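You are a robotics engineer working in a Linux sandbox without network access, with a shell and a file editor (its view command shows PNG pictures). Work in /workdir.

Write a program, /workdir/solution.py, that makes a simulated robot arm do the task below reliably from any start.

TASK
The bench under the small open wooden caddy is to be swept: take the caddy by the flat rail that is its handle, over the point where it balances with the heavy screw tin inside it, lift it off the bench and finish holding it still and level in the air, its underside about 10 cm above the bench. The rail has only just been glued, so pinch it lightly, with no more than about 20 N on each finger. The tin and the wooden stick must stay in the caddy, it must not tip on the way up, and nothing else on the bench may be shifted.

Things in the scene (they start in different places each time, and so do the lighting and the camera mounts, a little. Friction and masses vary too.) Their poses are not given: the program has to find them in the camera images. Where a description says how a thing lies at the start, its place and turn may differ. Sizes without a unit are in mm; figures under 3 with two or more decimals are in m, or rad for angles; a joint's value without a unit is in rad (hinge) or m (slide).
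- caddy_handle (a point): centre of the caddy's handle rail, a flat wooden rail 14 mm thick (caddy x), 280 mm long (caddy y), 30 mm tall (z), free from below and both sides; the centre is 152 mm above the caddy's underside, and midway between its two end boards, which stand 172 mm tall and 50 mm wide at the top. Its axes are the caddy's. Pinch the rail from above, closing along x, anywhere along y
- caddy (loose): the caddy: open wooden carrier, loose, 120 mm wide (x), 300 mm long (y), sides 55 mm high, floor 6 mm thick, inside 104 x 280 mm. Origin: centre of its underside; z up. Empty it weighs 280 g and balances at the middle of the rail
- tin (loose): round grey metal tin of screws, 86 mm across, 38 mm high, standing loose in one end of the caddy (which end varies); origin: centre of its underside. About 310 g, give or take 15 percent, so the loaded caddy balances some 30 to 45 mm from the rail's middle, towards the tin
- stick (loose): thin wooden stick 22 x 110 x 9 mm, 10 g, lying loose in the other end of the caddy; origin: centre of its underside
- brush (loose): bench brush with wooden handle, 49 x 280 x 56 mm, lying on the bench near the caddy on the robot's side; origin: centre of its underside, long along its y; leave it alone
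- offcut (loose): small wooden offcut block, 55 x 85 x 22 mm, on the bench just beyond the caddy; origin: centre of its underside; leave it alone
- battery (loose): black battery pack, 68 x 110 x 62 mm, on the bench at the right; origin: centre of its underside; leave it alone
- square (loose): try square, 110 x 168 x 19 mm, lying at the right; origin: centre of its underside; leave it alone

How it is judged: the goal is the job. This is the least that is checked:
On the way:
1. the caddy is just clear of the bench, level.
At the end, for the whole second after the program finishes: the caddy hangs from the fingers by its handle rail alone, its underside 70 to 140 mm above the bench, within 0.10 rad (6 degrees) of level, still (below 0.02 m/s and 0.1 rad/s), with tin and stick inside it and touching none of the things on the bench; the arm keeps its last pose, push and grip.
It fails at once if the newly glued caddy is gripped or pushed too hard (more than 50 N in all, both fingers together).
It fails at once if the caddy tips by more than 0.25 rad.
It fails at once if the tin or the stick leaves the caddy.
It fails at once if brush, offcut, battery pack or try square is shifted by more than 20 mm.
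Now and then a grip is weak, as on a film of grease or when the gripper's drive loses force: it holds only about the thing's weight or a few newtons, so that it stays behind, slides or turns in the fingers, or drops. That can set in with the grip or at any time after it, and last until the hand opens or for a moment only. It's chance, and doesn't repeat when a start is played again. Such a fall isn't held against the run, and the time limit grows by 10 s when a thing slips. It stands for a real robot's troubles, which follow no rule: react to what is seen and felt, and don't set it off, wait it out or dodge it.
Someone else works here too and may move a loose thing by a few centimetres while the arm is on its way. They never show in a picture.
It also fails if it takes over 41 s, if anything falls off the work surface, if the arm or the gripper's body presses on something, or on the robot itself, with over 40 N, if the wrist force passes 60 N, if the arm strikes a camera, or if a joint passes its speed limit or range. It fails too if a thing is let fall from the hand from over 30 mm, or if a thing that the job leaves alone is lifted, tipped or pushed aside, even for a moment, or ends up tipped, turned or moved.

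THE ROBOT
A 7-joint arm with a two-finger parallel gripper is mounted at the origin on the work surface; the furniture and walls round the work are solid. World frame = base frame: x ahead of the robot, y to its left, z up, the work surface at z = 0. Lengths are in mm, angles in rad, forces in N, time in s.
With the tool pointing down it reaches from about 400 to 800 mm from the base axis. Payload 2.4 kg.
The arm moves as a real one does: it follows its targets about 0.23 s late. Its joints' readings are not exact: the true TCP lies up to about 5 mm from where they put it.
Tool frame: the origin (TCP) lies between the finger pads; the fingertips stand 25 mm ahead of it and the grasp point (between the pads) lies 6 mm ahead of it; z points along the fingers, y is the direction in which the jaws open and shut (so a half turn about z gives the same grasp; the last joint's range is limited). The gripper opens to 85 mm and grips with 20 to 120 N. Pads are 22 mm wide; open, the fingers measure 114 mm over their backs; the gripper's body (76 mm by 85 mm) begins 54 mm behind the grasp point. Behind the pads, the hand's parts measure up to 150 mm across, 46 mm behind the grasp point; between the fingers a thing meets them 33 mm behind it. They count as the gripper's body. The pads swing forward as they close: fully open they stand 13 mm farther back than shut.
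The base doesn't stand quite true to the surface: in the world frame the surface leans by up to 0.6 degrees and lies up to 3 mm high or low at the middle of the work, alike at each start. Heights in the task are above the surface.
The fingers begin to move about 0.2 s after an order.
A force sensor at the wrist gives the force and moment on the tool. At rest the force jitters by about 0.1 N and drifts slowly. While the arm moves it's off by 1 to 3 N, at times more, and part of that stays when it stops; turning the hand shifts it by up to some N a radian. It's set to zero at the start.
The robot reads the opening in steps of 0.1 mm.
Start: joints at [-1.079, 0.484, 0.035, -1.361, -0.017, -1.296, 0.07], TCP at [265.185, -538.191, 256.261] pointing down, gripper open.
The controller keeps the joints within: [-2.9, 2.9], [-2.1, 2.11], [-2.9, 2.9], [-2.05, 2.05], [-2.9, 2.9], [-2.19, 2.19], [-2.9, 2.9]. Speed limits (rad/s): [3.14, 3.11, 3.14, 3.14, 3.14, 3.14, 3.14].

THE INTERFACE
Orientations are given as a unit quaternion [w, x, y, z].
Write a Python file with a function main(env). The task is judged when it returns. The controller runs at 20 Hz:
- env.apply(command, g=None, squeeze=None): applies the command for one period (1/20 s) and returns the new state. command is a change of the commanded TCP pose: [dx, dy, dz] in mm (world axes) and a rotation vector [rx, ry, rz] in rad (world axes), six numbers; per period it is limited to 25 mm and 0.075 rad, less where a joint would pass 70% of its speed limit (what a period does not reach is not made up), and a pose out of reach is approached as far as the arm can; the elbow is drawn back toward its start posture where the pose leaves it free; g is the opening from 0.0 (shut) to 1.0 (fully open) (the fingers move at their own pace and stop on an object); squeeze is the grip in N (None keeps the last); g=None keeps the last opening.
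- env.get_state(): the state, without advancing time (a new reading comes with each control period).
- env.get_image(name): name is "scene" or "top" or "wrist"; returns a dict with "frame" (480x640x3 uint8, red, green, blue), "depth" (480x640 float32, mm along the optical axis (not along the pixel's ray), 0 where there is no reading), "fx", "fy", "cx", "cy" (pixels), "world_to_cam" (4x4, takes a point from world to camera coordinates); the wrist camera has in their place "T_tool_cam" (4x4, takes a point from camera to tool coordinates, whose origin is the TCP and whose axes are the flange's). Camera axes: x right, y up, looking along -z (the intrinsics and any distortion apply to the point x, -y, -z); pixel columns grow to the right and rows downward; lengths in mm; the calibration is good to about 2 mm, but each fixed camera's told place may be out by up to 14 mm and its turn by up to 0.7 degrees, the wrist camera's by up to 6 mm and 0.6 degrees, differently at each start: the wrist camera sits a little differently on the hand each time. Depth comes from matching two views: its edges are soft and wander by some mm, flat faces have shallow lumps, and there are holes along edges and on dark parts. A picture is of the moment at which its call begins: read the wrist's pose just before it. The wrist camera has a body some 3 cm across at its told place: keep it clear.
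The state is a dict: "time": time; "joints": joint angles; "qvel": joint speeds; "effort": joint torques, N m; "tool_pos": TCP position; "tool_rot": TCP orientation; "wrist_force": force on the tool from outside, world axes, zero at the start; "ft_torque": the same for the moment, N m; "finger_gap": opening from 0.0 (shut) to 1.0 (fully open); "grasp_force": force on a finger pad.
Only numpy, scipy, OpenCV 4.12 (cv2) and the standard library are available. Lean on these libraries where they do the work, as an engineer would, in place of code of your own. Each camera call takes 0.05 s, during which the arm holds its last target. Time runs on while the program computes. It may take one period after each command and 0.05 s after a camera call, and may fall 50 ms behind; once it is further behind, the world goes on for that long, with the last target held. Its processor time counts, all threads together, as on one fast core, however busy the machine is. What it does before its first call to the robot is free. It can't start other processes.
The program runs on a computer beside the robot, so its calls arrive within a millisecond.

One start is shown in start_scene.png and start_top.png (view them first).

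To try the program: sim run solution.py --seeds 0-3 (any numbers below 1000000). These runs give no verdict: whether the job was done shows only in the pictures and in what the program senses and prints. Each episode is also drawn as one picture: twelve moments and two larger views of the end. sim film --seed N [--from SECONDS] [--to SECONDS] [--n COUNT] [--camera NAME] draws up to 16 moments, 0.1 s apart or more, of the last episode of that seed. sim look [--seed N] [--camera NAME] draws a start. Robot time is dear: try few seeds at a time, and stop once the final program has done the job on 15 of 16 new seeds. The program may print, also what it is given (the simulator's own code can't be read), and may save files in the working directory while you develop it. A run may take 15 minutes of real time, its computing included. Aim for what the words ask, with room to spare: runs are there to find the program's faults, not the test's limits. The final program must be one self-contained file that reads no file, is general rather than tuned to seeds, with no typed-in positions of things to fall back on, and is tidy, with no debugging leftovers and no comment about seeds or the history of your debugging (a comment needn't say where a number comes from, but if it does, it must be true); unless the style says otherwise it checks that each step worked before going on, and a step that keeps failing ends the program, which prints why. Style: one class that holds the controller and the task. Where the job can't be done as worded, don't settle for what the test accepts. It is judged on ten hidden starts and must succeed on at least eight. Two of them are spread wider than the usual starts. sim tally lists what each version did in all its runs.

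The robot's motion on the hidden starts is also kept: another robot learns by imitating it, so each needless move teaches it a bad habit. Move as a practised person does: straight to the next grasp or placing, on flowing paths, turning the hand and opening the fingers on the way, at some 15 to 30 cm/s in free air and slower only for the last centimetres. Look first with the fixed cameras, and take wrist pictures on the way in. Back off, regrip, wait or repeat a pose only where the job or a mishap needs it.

View /workdir/start_scene.png

View /workdir/start_top.png

```bash
cd /workdir; ls -la; sim --help; sim run --help; sim look --help; sim film --help; python3 -V; nproc
```

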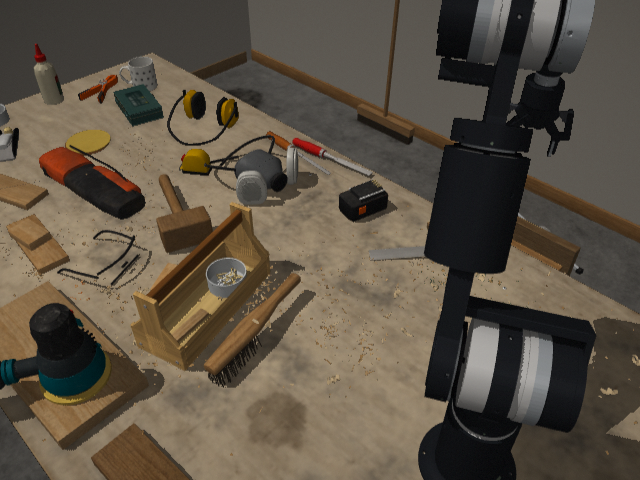

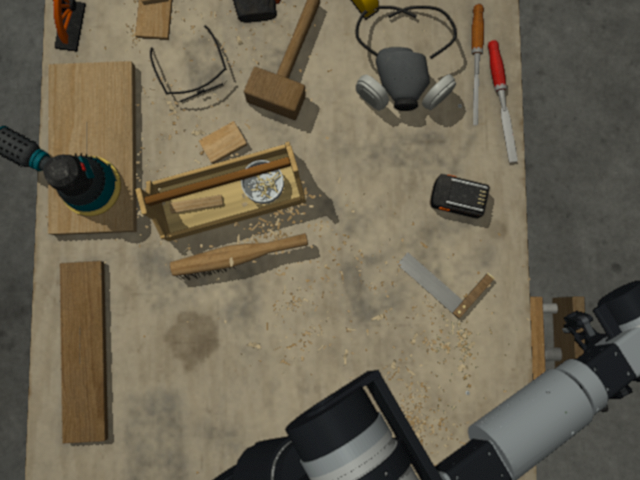

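```text
total 824
drwxr-xr-x  3 agent agent   4096 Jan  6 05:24 .
drwxr-xr-x 23 root  root    4096 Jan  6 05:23 ..
drwxr-xr-x  2 agent agent   4096 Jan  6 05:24 pics
-rw-r--r--  1 agent agent 443371 Jan  1  1970 start_scene.png
-rw-r--r--  1 agent agent 382971 Jan  1  1970 start_top.png
usage: sim [-h] {run,look,film,tally} ...

positional arguments:
  {run,look,film,tally}

options:
  -h, --help            show this help message and exit
usage: sim run [-h] [--seeds SEEDS] [--film] program

positional arguments:
  program

options:
  -h, --help     show this help message and exit
  --seeds SEEDS
  --film
usage: sim look [-h] [--seed SEED] [--camera CAMERA]

options:
  -h, --help       show this help message and exit
  --seed SEED
  --camera CAMERA
usage: sim film [-h] [--seed SEED] [--from START] [--to STOP] [--n N]
                [--camera CAMERA]

options:
  -h, --help       show this help message and exit
  --seed SEED
  --from START
  --to STOP
  --n N
  --camera CAMERA
Python 3.13.15
4
```

```bash
cd /workdir; mkdir -p data; cat > grab.py <<'E'
import numpy as np, pickle, time, os
def main(env):
    d={'state':env.get_state()}
    for n in ('top','scene','wrist'):
        d[n]=env.get_image(n)
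    k=len(os.listdir('data'))
    pickle.dump(d,open(f'data/s{time.time_ns()}.pkl','wb'))
    print(d['state'])
    for n in ('top','scene','wrist'):
        print(n,{k:v for k,v in d[n].items() if k not in('frame','depth')})
E
sim run grab.py --seeds 0-3; ls data pics; python3 -c "import matplotlib, scipy; print(1)"
```

```text
seed 0: ran (1.45 s)
  peaks (forces smoothed over 0.04 s; joint_speed as a share of its limit): {'wrist_N': 0.02, 'joint_speed': 0.0}
  printed:
    {'time': 0.0, 'joints': array([-1.07930692,  0.48451806,  0.03537005, -1.36186597, -0.01701068,
           -1.29650661,  0.07010342]), 'qvel': array([-2.87385530e-03, -1.40993592e-03, -2.61451880e-03,  6.63633506e-05,
            1.40687731e-03,  3.60183842e-03,  4.80127376e-04]), 'effort': array([ 4.90721953e-02, -3.93173161e+01, -1.48535725e+00,  1.42813457e+01,
           -6.18570126e-01,  1.70970473e-02,  2.17614945e-02]), 'tool_pos': array([ 265.06963688, -537.86328631,  255.90423482]), 'tool_rot': array([-2.79437689e-04,  8.49142026e-01, -5.28164336e-01, -4.18842347e-04]), 'wrist_force': array([0., 0., 0.]), 'ft_torque': array([-0.00395891, -0.00256077, -0.00595482]), 'grasp_force': 0.0, 'finger_gap': 1.0005386416861828}
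    top {'fx': 685.7834730628132, 'fy': 685.7834730628132, 'cx': 327.8868774543557, 'cy': 233.89057214130443, 'world_to_cam': array([[-3.03857445e-03, -9.99995383e-01,  3.19104247e-05,
            -1.13760054e+02],
           [ 9.92646476e-01, -3.01238259e-03,  1.21011980e-01,
            -5.15143588e+02],
           [-1.21011326e-01,  3.99379683e-04,  9.92651046e-01,
            -1.36557711e+03],
           [ 0.00000000e+00,  0.00000000e+00,  0.00000000e+00,
             1.00000000e+00]])}
    scene {'fx': 586.9575478357159, 'fy': 586.9575478357159, 'cx': 316.4775193455135, 'cy': 237.23770909800876, 'world_to_cam': array([[-7.47926755e-01, -6.63499991e-01, -1.93217775e-02,
             2.49225759e+02],
           [ 4.30883053e-01, -5.07441222e-01,  7.46219271e-01,
            -3.53011811e+02],
           [-5.04921146e-01,  5.49791931e-01,  6.65419769e-01,
            -9.53892645e+02],
           [ 0.00000000e+00,  0.00000000e+00,  0.00000000e+00,
             1.00000000e+00]])}
    wrist {'fx': 347.449360393237, 'fy': 347.449360393237, 'cx': 319.39224984058035, 'cy': 240.17842731391548, 'T_tool_cam': array([[ 6.16324285e-04,  9.56255137e-01,  2.92533302e-01,
             7.45776035e+01],
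           [ 9.99999616e-01, -4.07134908e-04, -7.75977299e-04,
             2.13692654e+01],
           [-6.22931760e-04,  2.92533668e-01, -9.56255021e-01,
            -1.17085625e+02],
           [ 0.00000000e+00,  0.00000000e+00,  0.00000000e+00,
             1.00000000e+00]])}
seed 1: ran (1.45 s)
  peaks (forces smoothed over 0.04 s; joint_speed as a share of its limit): {'wrist_N': 0.02, 'joint_speed': 0.0}
  printed:
    {'time': 0.0, 'joints': array([-1.07930459,  0.48452019,  0.03536679, -1.36186829, -0.01701002,
           -1.29650045,  0.07009881]), 'qvel': array([-0.00247051, -0.00038559,  0.00264787,  0.00245252,  0.00175311,
            0.00150818,  0.00127035]), 'effort': array([ 5.22393044e-02, -3.92937498e+01, -1.47402807e+00,  1.43093987e+01,
           -5.97577565e-01,  2.61481573e-02,  2.13925096e-02]), 'tool_pos': array([ 265.06981508, -537.86385579,  255.90216208]), 'tool_rot': array([-2.78701254e-04,  8.49143062e-01, -5.28162672e-01, -4.18294963e-04]), 'wrist_force': array([0., 0., 0.]), 'ft_torque': array([ 0.00587628, -0.01344465,  0.00397774]), 'grasp_force': 0.0, 'finger_gap': 1.0005386416861828}
    top {'fx': 685.7834730628132, 'fy': 685.7834730628132, 'cx': 327.8868774543557, 'cy': 233.89057214130443, 'world_to_cam': array([[-1.89385534e-02, -9.99819006e-01, -1.81301446e-03,
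            -1.13493767e+02],
           [ 9.95078327e-01, -1.90250995e-02,  9.72479750e-02,
            -4.73114764e+02],
           [-9.72648665e-02,  3.76445697e-05,  9.95258531e-01,
            -1.36775652e+03],
           [ 0.00000000e+00,  0.00000000e+00,  0.00000000e+00,
             1.00000000e+00]])}
    scene {'fx': 586.9575478357159, 'fy': 586.9575478357159, 'cx': 316.4775193455135, 'cy': 237.23770909800876, 'world_to_cam': array([[-7.13222559e-01, -7.00910664e-01, -6.14992769e-03,
             2.89890190e+02],
           [ 4.60156195e-01, -4.74821507e-01,  7.50200515e-01,
            -3.64479147e+02],
           [-5.28743659e-01,  5.32230004e-01,  6.61181795e-01,
            -9.41838079e+02],
           [ 0.00000000e+00,  0.00000000e+00,  0.00000000e+00,
             1.00000000e+00]])}
    wrist {'fx': 347.449360393237, 'fy': 347.449360393237, 'cx': 319.39224984058035, 'cy': 240.17842731391548, 'T_tool_cam': array([[ 6.16324285e-04,  9.56255137e-01,  2.92533302e-01,
             7.45778412e+01],
           [ 9.99999616e-01, -4.07134908e-04, -7.75977299e-04,
             2.13662310e+01],
           [-6.22931760e-04,  2.92533668e-01, -9.56255021e-01,
            -1.17083943e+02],
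           [ 0.00000000e+00,  0.00000000e+00,  0.00000000e+00,
             1.00000000e+00]])}
seed 2: ran (1.45 s)
  peaks (forces smoothed over 0.04 s; joint_speed as a share of its limit): {'wrist_N': 0.02, 'joint_speed': 0.0}
  printed:
    {'time': 0.0, 'joints': array([-1.07930146,  0.48452027,  0.03536829, -1.36186619, -0.01701256,
           -1.29649858,  0.07010037]), 'qvel': array([ 0.0016038 ,  0.00071492,  0.00132278, -0.00194448,  0.00141261,
            0.00010079,  0.00041773]), 'effort': array([ 4.86470502e-02, -3.93153810e+01, -1.50924977e+00,  1.42810886e+01,
           -6.12113886e-01,  1.86964585e-02, -3.72918440e-03]), 'tool_pos': array([ 265.07235611, -537.86434162,  255.90298178]), 'tool_rot': array([-2.77010045e-04,  8.49144004e-01, -5.28161159e-01, -4.16973881e-04]), 'wrist_force': array([0., 0., 0.]), 'ft_torque': array([ 0.00147992,  0.00772084, -0.00420506]), 'grasp_force': 0.0, 'finger_gap': 1.0005386416861828}
    top {'fx': 685.7834730628132, 'fy': 685.7834730628132, 'cx': 327.8868774543557, 'cy': 233.89057214130443, 'world_to_cam': array([[-3.05363258e-02, -9.99485874e-01, -9.77344035e-03,
            -1.09584140e+02],
           [ 9.92135881e-01, -3.14963110e-02,  1.21137839e-01,
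            -5.05683129e+02],
           [-1.21383387e-01, -5.99747632e-03,  9.92587580e-01,
            -1.39504589e+03],
           [ 0.00000000e+00,  0.00000000e+00,  0.00000000e+00,
             1.00000000e+00]])}
    scene {'fx': 586.9575478357159, 'fy': 586.9575478357159, 'cx': 316.4775193455135, 'cy': 237.23770909800876, 'world_to_cam': array([[-7.21163049e-01, -6.92763085e-01, -1.77915846e-03,
             2.51206768e+02],
           [ 4.60648047e-01, -4.81447422e-01,  7.45661959e-01,
            -3.55753307e+02],
           [-5.17423650e-01,  5.36924286e-01,  6.66322053e-01,
            -9.57426901e+02],
           [ 0.00000000e+00,  0.00000000e+00,  0.00000000e+00,
             1.00000000e+00]])}
    wrist {'fx': 347.449360393237, 'fy': 347.449360393237, 'cx': 319.39224984058035, 'cy': 240.17842731391548, 'T_tool_cam': array([[ 6.16324285e-04,  9.56255137e-01,  2.92533302e-01,
             7.45784962e+01],
           [ 9.99999616e-01, -4.07134908e-04, -7.75977299e-04,
             2.13608119e+01],
           [-6.22931760e-04,  2.92533668e-01, -9.56255021e-01,
            -1.17081102e+02],
           [ 0.00000000e+00,  0.00000000e+00,  0.00000000e+00,
             1.00000000e+00]])}
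seed 3: ran (1.45 s)
  peaks (forces smoothed over 0.04 s; joint_speed as a share of its limit): {'wrist_N': 0.02, 'joint_speed': 0.0}
  printed:
    {'time': 0.0, 'joints': array([-1.07930372,  0.48451985,  0.03536597, -1.36186645, -0.01700688,
           -1.29650167,  0.0701011 ]), 'qvel': array([ 1.64034591e-04,  1.25928848e-03, -8.74510694e-04, -1.30227732e-03,
            7.62981484e-05, -2.26375303e-03,  5.80360518e-05]), 'effort': array([ 7.25729870e-02, -3.93053174e+01, -1.49694606e+00,  1.42595667e+01,
           -6.12726567e-01,  3.23749301e-02,  2.63108971e-02]), 'tool_pos': array([ 265.07077581, -537.86363452,  255.90298248]), 'tool_rot': array([-2.79636646e-04,  8.49142263e-01, -5.28163957e-01, -4.17270784e-04]), 'wrist_force': array([0., 0., 0.]), 'ft_torque': array([-0.00391092, -0.00543688, -0.00831394]), 'grasp_force': 0.0, 'finger_gap': 1.0005386416861828}
    top {'fx': 685.7834730628132, 'fy': 685.7834730628132, 'cx': 327.8868774543557, 'cy': 233.89057214130443, 'world_to_cam': array([[-1.21366257e-02, -9.99926063e-01, -7.55911997e-04,
            -1.28477393e+02],
           [ 9.94451625e-01, -1.21491714e-02,  1.04490969e-01,
            -4.93304604e+02],
           [-1.04492427e-01,  5.16449862e-04,  9.94525548e-01,
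            -1.39425291e+03],
           [ 0.00000000e+00,  0.00000000e+00,  0.00000000e+00,
             1.00000000e+00]])}
    scene {'fx': 586.9575478357159, 'fy': 586.9575478357159, 'cx': 316.4775193455135, 'cy': 237.23770909800876, 'world_to_cam': array([[-7.04660727e-01, -7.09262524e-01,  1.99983055e-02,
             2.60575925e+02],
           [ 4.78326568e-01, -4.54028072e-01,  7.51706195e-01,
            -3.76052527e+02],
           [-5.24077241e-01,  5.39263555e-01,  6.59194860e-01,
            -9.57258023e+02],
           [ 0.00000000e+00,  0.00000000e+00,  0.00000000e+00,
             1.00000000e+00]])}
    wrist {'fx': 347.449360393237, 'fy': 347.449360393237, 'cx': 319.39224984058035, 'cy': 240.17842731391548, 'T_tool_cam': array([[ 6.16324285e-04,  9.56255137e-01,  2.92533302e-01,
             7.45787715e+01],
           [ 9.99999616e-01, -4.07134908e-04, -7.75977299e-04,
             2.13667281e+01],
           [-6.22931760e-04,  2.92533668e-01, -9.56255021e-01,
            -1.17084666e+02],
           [ 0.00000000e+00,  0.00000000e+00,  0.00000000e+00,
             1.00000000e+00]])}
4 run
data:
s1799213284554945485.pkl
s1799213284892128565.pkl
s1799213284967293092.pkl
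s1799213284970431211.pkl

pics:
Traceback (most recent call last):
  File "<string>", line 1, in <module>
    import matplotlib, scipy; print(1)
    ^^^^^^^^^^^^^^^^^^^^^^^^
ModuleNotFoundError: No module named 'matplotlib'
```

```bash
cd /workdir; cat > viz.py <<'E'
import numpy as np,cv2,pickle,glob
def cloud(im,T=None):
    d=im['depth'];v,u=np.indices(d.shape)
    P=np.stack([(u-im['cx'])/im['fx']*d,-(v-im['cy'])/im['fy']*d,-d],-1)
    if T is None:T=np.linalg.inv(im['world_to_cam'])
    return P@T[:3,:3].T+T[:3,3]
def hm(im,T=None,hi=200):
    P=cloud(im,T);z=P[...,2]
    c=cv2.applyColorMap(np.clip((z+10)/(hi+10)*255,0,255).astype('u1'),cv2.COLORMAP_TURBO);c[im['depth']==0]=0
    return c
if __name__=='__main__':
    rows=[]
    for f in sorted(glob.glob('data/s*.pkl')):
        d=pickle.load(open(f,'rb'))
        rows.append(np.hstack([d['top']['frame'][...,::-1],hm(d['top']),hm(d['scene'])]))
    cv2.imwrite('v.png',np.vstack(rows))
E
python3 viz.py
```

View /workdir/v.png

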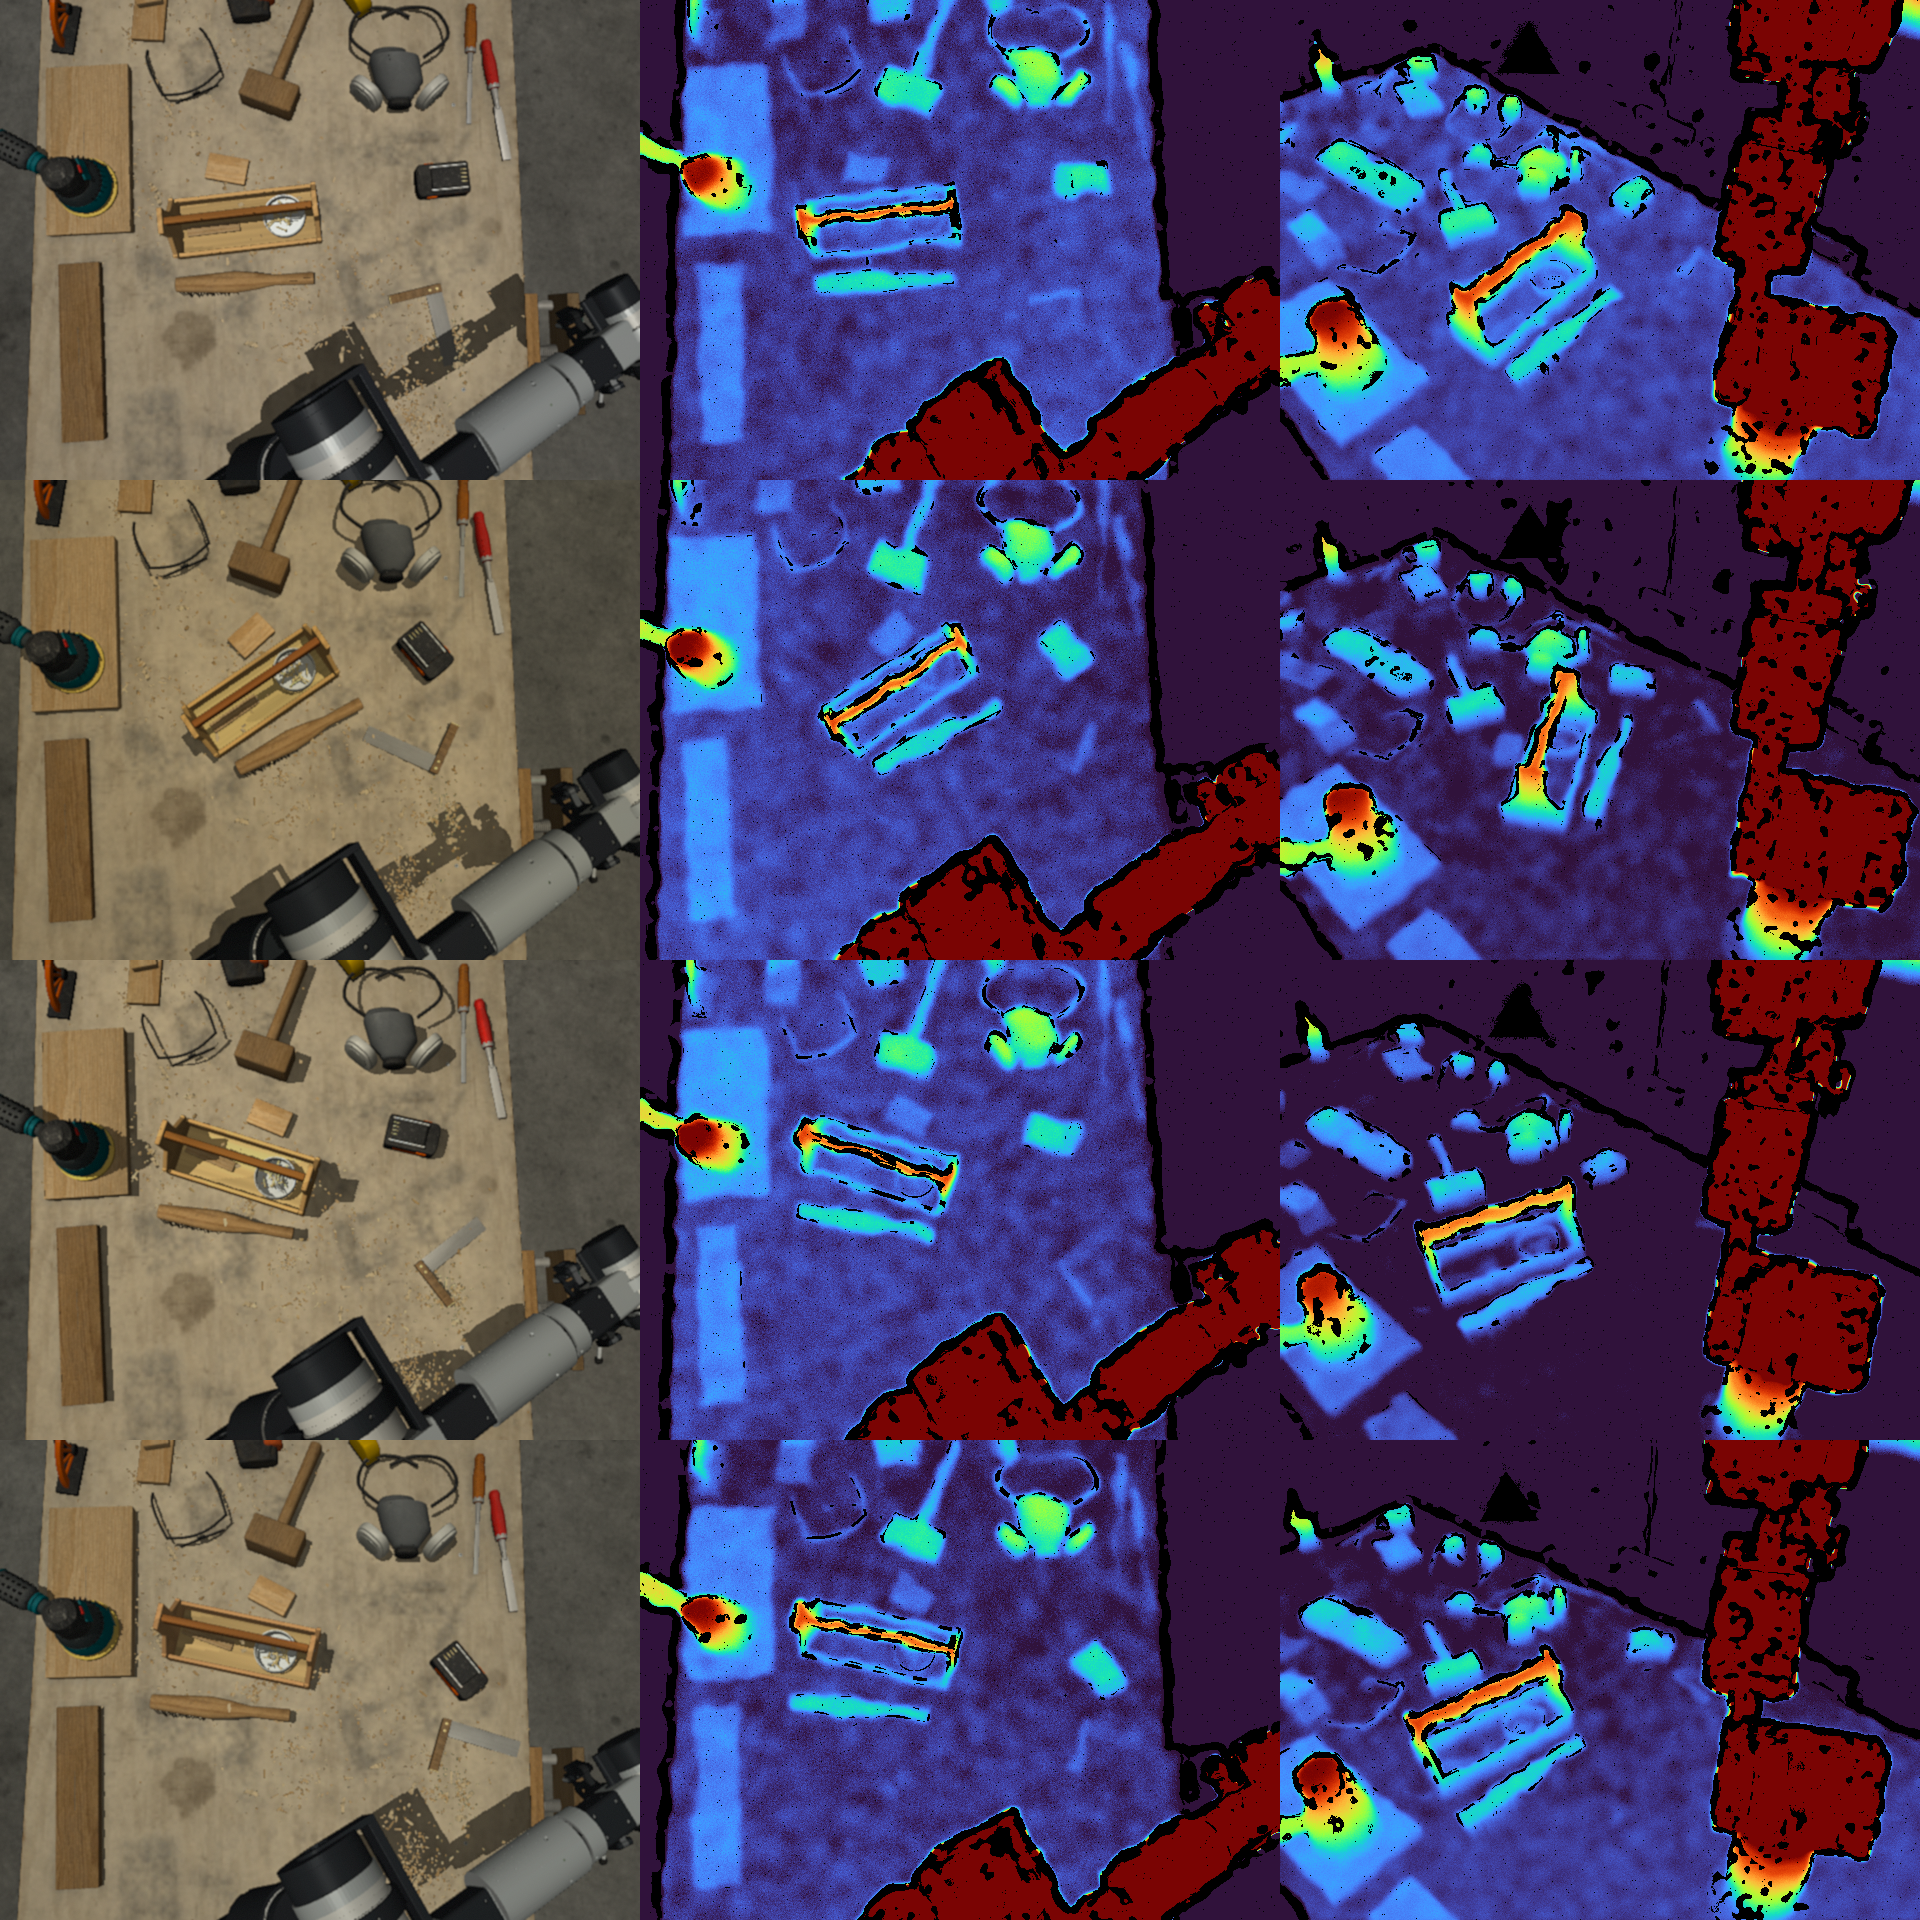

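```bash
cd /workdir; cat > probe.py <<'E'
import numpy as np, pickle, time, cv2
from scipy.spatial.transform import Rotation as Ro
def cloud(im,T):
    d=im['depth'];v,u=np.indices(d.shape)
    P=np.stack([(u-im['cx'])/im['fx']*d,-(v-im['cy'])/im['fy']*d,-d],-1)
    return P@T[:3,:3].T+T[:3,3]
def rot(s): return Ro.from_quat(s['tool_rot'],scalar_first=True)
def main(env):
    s=env.get_state(); top=env.get_image('top')
    P=cloud(top,np.linalg.inv(top['world_to_cam']))
    m=((P[...,2]>135)&(P[...,2]<190)&(top['depth']>0)).astype('u1')
    n,l=cv2.connectedComponents(cv2.dilate(m,np.ones((7,7))))
    for i in range(1,n):
        q=P[(l==i)&(m>0)][:,:2]
        if len(q)<300: continue
        c=q.mean(0);u,sv,vt=np.linalg.svd(q-c,full_matrices=False);sv/=len(q)**.5
        if 80<sv[0]<125 and sv[1]<14:
            a=vt[0]*-np.sign(vt[0][1]);t=(q-c)@a;C=c+a*(t.min()+t.max())/2;A=a
    print(C,A)
    G=np.r_[C+38*A,157]
    Rg=Ro.from_matrix(np.array([[A[0],A[1],0],[A[1],-A[0],0],[0,0,-1]]))
    p=s['tool_pos'].copy();R=rot(s);p0=p.copy();R0=R;rv=(Rg*R0.inv()).as_rotvec()
    log=[];ims=[]
    def go(pn,Rn,g=None):
        nonlocal p,R
        s=env.apply(np.r_[pn-p,(Rn*R.inv()).as_rotvec()],g,20);p=pn;R=Rn;log.append((s,p.copy()));return s
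    def pic():
        s=env.get_state();ims.append((s,env.get_image('wrist')))
    pic()
    N=90
    for k in range(1,N+1):
        t=k/N;u=t**3*(10-15*t+6*t*t)
        B=[p0,p0+(G-p0)*[.4,.4,0]+[0,0,60],G+[0,0,230],G]
        pn=(1-u)**3*B[0]+3*u*(1-u)**2*B[1]+3*u*u*(1-u)*B[2]+u**3*B[3]
        go(pn,Ro.from_rotvec(rv*min(1,u/.75))*R0,0.6)
        if k>=45 and k%5==0: pic()
    for k in range(8): go(p,R)
    pic()
    for k in range(25): go(p,R,0.)
    pic()
    for k in range(40): go(p+[0,0,100*np.pi/80*np.sin(np.pi*(k+.5)/40)],R)
    for k in range(20): go(p,R)
    pic()
    pickle.dump(dict(top=top,log=log,ims=ims,top2=env.get_image('top'),scene2=env.get_image('scene')),open(f'data/p{time.time_ns()}.pkl','wb'))
    np.set_printoptions(precision=2,suppress=True,linewidth=200)
    for s,pc in log[:95:6]+log[95:130]+log[130::2]: print(f"{s['time']:.2f}",s['tool_pos'],pc-s['tool_pos'],s['wrist_force'],s['ft_torque']*1000,f"{s['finger_gap']*85:.1f} {s['grasp_force']:.1f}")
E
sim run probe.py --seeds 1; ls pics
cat > v2.py <<'E'
from viz import *
from scipy.spatial.transform import Rotation as Ro
d=pickle.load(open(sorted(glob.glob('data/p*'))[-1],'rb'))
o=[]
for i in (0,1,3,4,5,6,7,11,12,13):
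    s,im=d['ims'][i]
    T=np.eye(4);T[:3,:3]=Ro.from_quat(s['tool_rot'],scalar_first=True).as_matrix();T[:3,3]=s['tool_pos']
    f=im['frame'][...,::-1].copy();cv2.putText(f,f"{i} {s['tool_pos'].round()}",(5,20),0,.7,(0,255,0),2)
    o.append(np.hstack([f,hm(im,T@im['T_tool_cam'],300)]))
cv2.imwrite('v.png',cv2.resize(np.vstack([np.hstack(o[i:i+2]) for i in range(0,10,2)]),None,fx=.75,fy=.75,interpolation=cv2.INTER_AREA))
E
python3 v2.py
```

View /workdir/v.png

```text
seed 1: ran (11.3 s)
  peaks (forces smoothed over 0.04 s; joint_speed as a share of its limit): {'wrist_N': 6.69, 'joint_speed': 0.18}
  printed:
    [521.24815829   8.62386719] [ 0.54644717 -0.83749358]
    0.15 [ 265.07 -537.86  255.91] [ 0.    0.01 -0.01] [ 0.08 -0.01 -0.01] [-4.69 -2.34 -3.46] 85.0 0.0
    0.45 [ 265.07 -537.87  256.25] [1.39 2.59 0.4 ] [-0.08  0.05  0.16] [6.28 9.54 4.49] 65.9 0.0
    0.75 [ 267.94 -532.67  257.91] [5.2  9.79 2.33] [-0.08  0.25 -0.68] [-17.85   2.03  -2.34] 51.0 0.0
    1.05 [ 277.33 -515.93  262.67] [10.62 20.58  5.32] [-0.35 -0.37  0.29] [-3.31 22.6  11.52] 51.0 0.0
    1.35 [ 294.77 -483.63  271.82] [17.63 33.72  8.21] [-0.06 -0.26  0.12] [ 0.26 12.64 13.19] 51.0 0.0
    1.65 [ 321.96 -433.57  284.92] [24.37 46.72  9.85] [-0.4   0.8  -0.23] [-0.37 14.07 -5.42] 51.0 0.0
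    1.95 [ 358.77 -366.23  299.55] [28.61 55.68  8.82] [ 0.93  0.6  -0.39] [-0.45  2.2   5.09] 51.0 0.0
    2.25 [ 400.85 -288.43  311.61] [30.13 58.89  3.73] [ 1.15  0.49 -0.32] [-5.81 -2.51  5.17] 51.0 0.0
    2.60 [ 445.85 -203.49  315.62] [25.52 49.   -5.32] [-0.02  0.39  0.07] [-0.83  0.77 13.77] 51.0 0.0
    2.95 [ 480.88 -134.27  305.98] [ 22.63  39.51 -15.21] [-0.3   0.02  0.25] [9.62 3.2  9.15] 51.0 0.0
    3.35 [514.45 -75.79 278.04] [ 10.47  20.82 -19.01] [ 0.26  0.27 -0.36] [ 20.95 -26.93  16.13] 51.0 0.0
    3.70 [530.76 -44.47 243.56] [  5.58  10.71 -21.44] [ 0.51  0.47 -0.71] [16.59 -8.56 22.98] 51.0 0.0
    4.05 [538.38 -30.38 208.98] [  2.42   4.94 -19.85] [0.51 0.96 0.03] [-10.07  18.91  18.13] 51.0 0.0
    4.40 [541.44 -25.13 180.99] [  0.46   1.72 -13.8 ] [0.48 0.62 0.53] [-3.2  -4.86  9.21] 51.0 0.0
    4.75 [542.14 -23.83 164.11] [-0.12  0.63 -6.03] [0.78 0.79 0.19] [ 0.74 -2.62 22.18] 51.0 0.0
    5.15 [541.81 -23.58 157.67] [ 0.2   0.38 -0.67] [0.62 0.53 0.33] [-27.66 -11.36   7.68] 51.0 0.0
    5.40 [541.29 -23.53 156.89] [0.73 0.32 0.11] [0.54 0.44 0.11] [-9.42  2.93  4.82] 51.0 0.0
    5.45 [541.5  -23.54 157.02] [ 0.51  0.34 -0.02] [0.53 0.47 0.06] [  2.4  -15.25  17.47] 51.0 0.0
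    5.50 [541.69 -23.55 157.13] [ 0.33  0.35 -0.13] [0.62 0.41 0.18] [  0.09 -12.61   7.84] 51.0 0.0
    5.60 [541.89 -23.55 157.23] [ 0.13  0.35 -0.23] [0.46 0.65 0.15] [8.23 2.94 1.63] 51.0 0.0
    5.65 [541.94 -23.56 157.26] [ 0.07  0.36 -0.26] [ 0.44  0.56 -0.03] [ 2.66 -6.62 -2.59] 51.0 0.0
    5.70 [541.98 -23.54 157.27] [ 0.03  0.34 -0.27] [0.59 0.54 0.06] [ 1.86 11.65 13.17] 51.0 0.0
    5.75 [542.02 -23.5  157.29] [-0.01  0.3  -0.29] [0.6  0.74 0.06] [-10.61 -16.92  -4.08] 51.0 0.0
    5.80 [542.06 -23.49 157.3 ] [-0.04  0.29 -0.3 ] [0.54 0.58 0.08] [ -1.13 -12.41  17.88] 45.1 0.0
    5.85 [542.09 -23.5  157.32] [-0.07  0.3  -0.32] [0.51 0.61 0.04] [-5.32 -4.61 -2.63] 37.8 0.0
    5.90 [542.11 -23.52 157.33] [-0.1   0.32 -0.33] [0.53 0.58 0.09] [-14.     7.35  23.51] 30.4 0.0
    5.95 [542.09 -23.56 157.34] [-0.08  0.36 -0.34] [0.83 0.75 2.27] [-303.57  400.46  -21.72] 22.9 2.2
    6.00 [541.85 -24.   157.37] [ 0.17  0.79 -0.37] [-2.45 -1.37  2.64] [-283.73  441.26   -7.93] 15.4 1.3
    6.05 [542.05 -23.93 157.48] [-0.03  0.73 -0.48] [ 0.58 -0.07 -0.68] [-351.18  336.94   12.06] 13.7 22.9
    6.10 [542.09 -23.9  157.45] [-0.07  0.7  -0.45] [ 0.63 -0.09  2.18] [-333.88  328.42  -17.18] 13.7 23.2
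    6.15 [542.1  -23.89 157.45] [-0.09  0.69 -0.45] [-0.56 -0.44  2.34] [-394.85  536.51    7.51] 13.7 23.3
    6.20 [542.1  -23.89 157.45] [-0.08  0.69 -0.45] [-0.15 -0.36  2.43] [-404.34  494.9     9.15] 13.7 23.3
    6.25 [542.1  -23.89 157.45] [-0.08  0.69 -0.45] [-0.29 -0.54  2.45] [-442.46  515.19   10.44] 13.7 23.3
    6.30 [542.1  -23.89 157.45] [-0.09  0.69 -0.45] [-0.43 -0.84  2.63] [-460.37  564.32   19.88] 13.7 23.4
    6.35 [542.1  -23.89 157.45] [-0.09  0.69 -0.45] [-0.64 -1.04  2.69] [-475.74  596.92    3.66] 13.7 23.4
    6.40 [542.1  -23.89 157.45] [-0.09  0.69 -0.45] [-0.87 -1.1   3.15] [-499.57  607.38   22.8 ] 13.7 23.4
    6.45 [542.1  -23.88 157.45] [-0.09  0.68 -0.45] [-1.07 -1.19  3.32] [-524.22  636.9    15.96] 13.7 23.5
    6.50 [542.1  -23.88 157.45] [-0.09  0.68 -0.45] [-1.29 -1.25  3.59] [-545.79  674.39   20.43] 13.7 23.5
    6.55 [542.1  -23.88 157.45] [-0.09  0.68 -0.45] [-1.39 -1.31  3.8 ] [-564.1   719.2    13.98] 13.7 23.5
    6.60 [542.1  -23.88 157.45] [-0.09  0.68 -0.45] [-1.14 -1.37  3.66] [-596.62  676.49    2.26] 13.7 23.5
    6.65 [542.1  -23.88 157.45] [-0.09  0.68 -0.45] [-1.5  -1.54  3.83] [-615.01  694.22   -3.56] 13.7 23.6
    6.70 [542.1  -23.88 157.45] [-0.09  0.68 -0.45] [-1.49 -1.78  3.94] [-623.1   699.55   12.5 ] 13.7 23.6
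    6.75 [542.1  -23.87 157.45] [-0.09  0.67 -0.45] [-1.47 -1.75  4.11] [-638.55  719.07   17.47] 13.7 23.6
    6.80 [542.11 -23.87 157.45] [-0.09  0.67 -0.45] [-1.61 -1.94  4.01] [-664.94  713.82   13.49] 13.7 23.7
    6.90 [542.15 -23.81 157.45] [-0.14  0.61 -0.29] [-1.1  -2.    3.95] [-660.65  649.35    6.11] 13.7 23.6
    6.95 [542.19 -23.76 157.45] [-0.17  0.56  0.17] [-0.97 -1.92  3.95] [-710.92  655.45    8.17] 13.7 23.6
    7.00 [542.23 -23.69 157.45] [-0.21  0.49  0.93] [-0.41 -1.95  3.03] [-684.79  552.9    10.7 ] 13.7 23.4
    7.05 [542.28 -23.53 157.46] [-0.26  0.33  1.99] [ 0.48 -1.65  0.81] [-608.1   433.7    35.48] 13.7 23.2
    7.10 [542.27 -23.21 157.49] [-0.26  0.01  3.32] [ 0.38 -0.88 -1.16] [-516.37  383.96   53.8 ] 13.7 22.9
    7.15 [542.09 -22.85 157.62] [-0.08 -0.35  4.83] [ 0.36 -0.01 -3.44] [-306.57  174.36   41.4 ] 13.6 22.3
    7.20 [541.99 -22.5  157.87] [ 0.03 -0.7   6.5 ] [ 0.56  0.23 -5.38] [-116.4     2.88   -5.32] 13.6 22.0
    7.25 [541.76 -22.31 158.31] [ 0.25 -0.89  8.25] [ 0.51  0.53 -6.66] [144.13  55.34  25.52] 13.6 21.8
    7.35 [541.42 -22.48 160.75] [ 0.6  -0.72 10.9 ] [ 0.01  0.26 -6.68] [113.19 106.51   4.97] 13.6 21.8
    7.45 [541.79 -22.95 165.47] [ 0.23 -0.25 12.15] [ 0.75  0.52 -6.3 ] [96.13 82.67 -2.2 ] 13.6 21.8
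    7.55 [542.04 -23.2  171.14] [-0.03  0.   13.17] [ 0.41  0.21 -6.51] [83.4  80.38 29.61] 13.6 21.8
    7.65 [542.12 -23.34 177.29] [-0.1   0.14 14.27] [ 0.51  0.16 -6.38] [101.37  78.49  26.39] 13.6 21.8
    7.75 [542.15 -23.42 183.95] [-0.14  0.22 15.24] [ 0.41 -0.08 -5.94] [107.46  88.23  13.94] 13.6 21.8
    7.85 [542.19 -23.48 191.09] [-0.17  0.28 15.92] [ 0.17  0.91 -6.49] [99.09 78.    0.75] 13.6 21.8
    7.95 [542.21 -23.51 198.59] [-0.2   0.3  16.25] [ 0.97  0.54 -6.15] [113.8   75.84  11.9 ] 13.6 21.8
    8.05 [542.23 -23.52 206.29] [-0.22  0.32 16.18] [ 0.16  1.03 -6.66] [92.92 88.56  6.49] 13.6 21.8
    8.15 [542.24 -23.53 213.99] [-0.22  0.32 15.73] [ 0.74  0.34 -6.22] [107.1   88.35  -1.66] 13.6 21.8
    8.25 [542.24 -23.53 221.53] [-0.23  0.33 14.87] [ 0.13  0.58 -6.43] [100.97  94.54  -2.63] 13.6 21.8
    8.35 [542.24 -23.53 228.72] [-0.23  0.33 13.66] [ 0.28  0.51 -6.31] [100.02  72.88  10.79] 13.6 21.8
    8.45 [542.24 -23.53 235.38] [-0.22  0.33 12.09] [ 0.88  0.67 -6.52] [107.65  85.57  -0.09] 13.6 21.8
    8.55 [542.23 -23.53 241.35] [-0.21  0.33 10.23] [ 0.47  0.83 -6.14] [112.69  88.71  14.45] 13.6 21.8
    8.65 [542.22 -23.53 246.48] [-0.2   0.33  8.1 ] [ 0.38  0.59 -6.34] [101.91  98.36  -1.94] 13.6 21.8
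    8.75 [542.2  -23.53 250.65] [-0.19  0.33  5.76] [ 0.75  0.54 -6.14] [119.42  68.86  16.63] 13.6 21.8
    8.85 [542.19 -23.53 253.76] [-0.17  0.33  3.27] [ 0.64  0.47 -6.17] [87.57 87.02 10.43] 13.6 21.8
    8.95 [542.17 -23.53 255.72] [-0.16  0.33  1.31] [ 0.47  0.56 -6.3 ] [101.17  76.13   7.98] 13.6 21.8
    9.05 [542.13 -23.53 256.63] [-0.11  0.33  0.39] [ 0.62  0.52 -6.38] [111.89  83.38  22.58] 13.6 21.8
    9.15 [542.07 -23.52 256.99] [-0.05  0.32  0.04] [ 0.73  0.58 -6.3 ] [102.56  92.13   9.57] 13.6 21.8
    9.25 [542.06 -23.53 257.22] [-0.05  0.33 -0.19] [ 0.76  0.64 -6.38] [114.24  68.64   1.26] 13.6 21.8
    9.35 [542.09 -23.52 257.4 ] [-0.07  0.32 -0.37] [ 0.51  0.42 -6.37] [122.61 101.27  30.07] 13.6 21.8
    9.45 [542.1  -23.52 257.55] [-0.09  0.32 -0.53] [ 0.5   0.49 -6.28] [117.57  84.28  10.36] 13.6 21.8
    9.55 [542.11 -23.53 257.68] [-0.1   0.32 -0.66] [ 0.65  0.63 -6.38] [101.91  76.45  11.29] 13.6 21.8
    9.65 [542.12 -23.52 257.8 ] [-0.11  0.32 -0.78] [ 0.63  0.47 -6.37] [113.63  84.88  14.19] 13.6 21.8
    9.75 [542.13 -23.53 257.92] [-0.12  0.32 -0.89] [ 0.6   0.52 -6.15] [94.48 79.01 11.09] 13.6 21.8
    9.85 [542.13 -23.53 258.02] [-0.12  0.33 -1.  ] [ 0.33  0.58 -6.13] [110.48  88.17 -12.5 ] 13.6 21.8
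seed 1 drawn, picture: /workdir/pics/film_5_1.png
1 run
film_5_1.png
```

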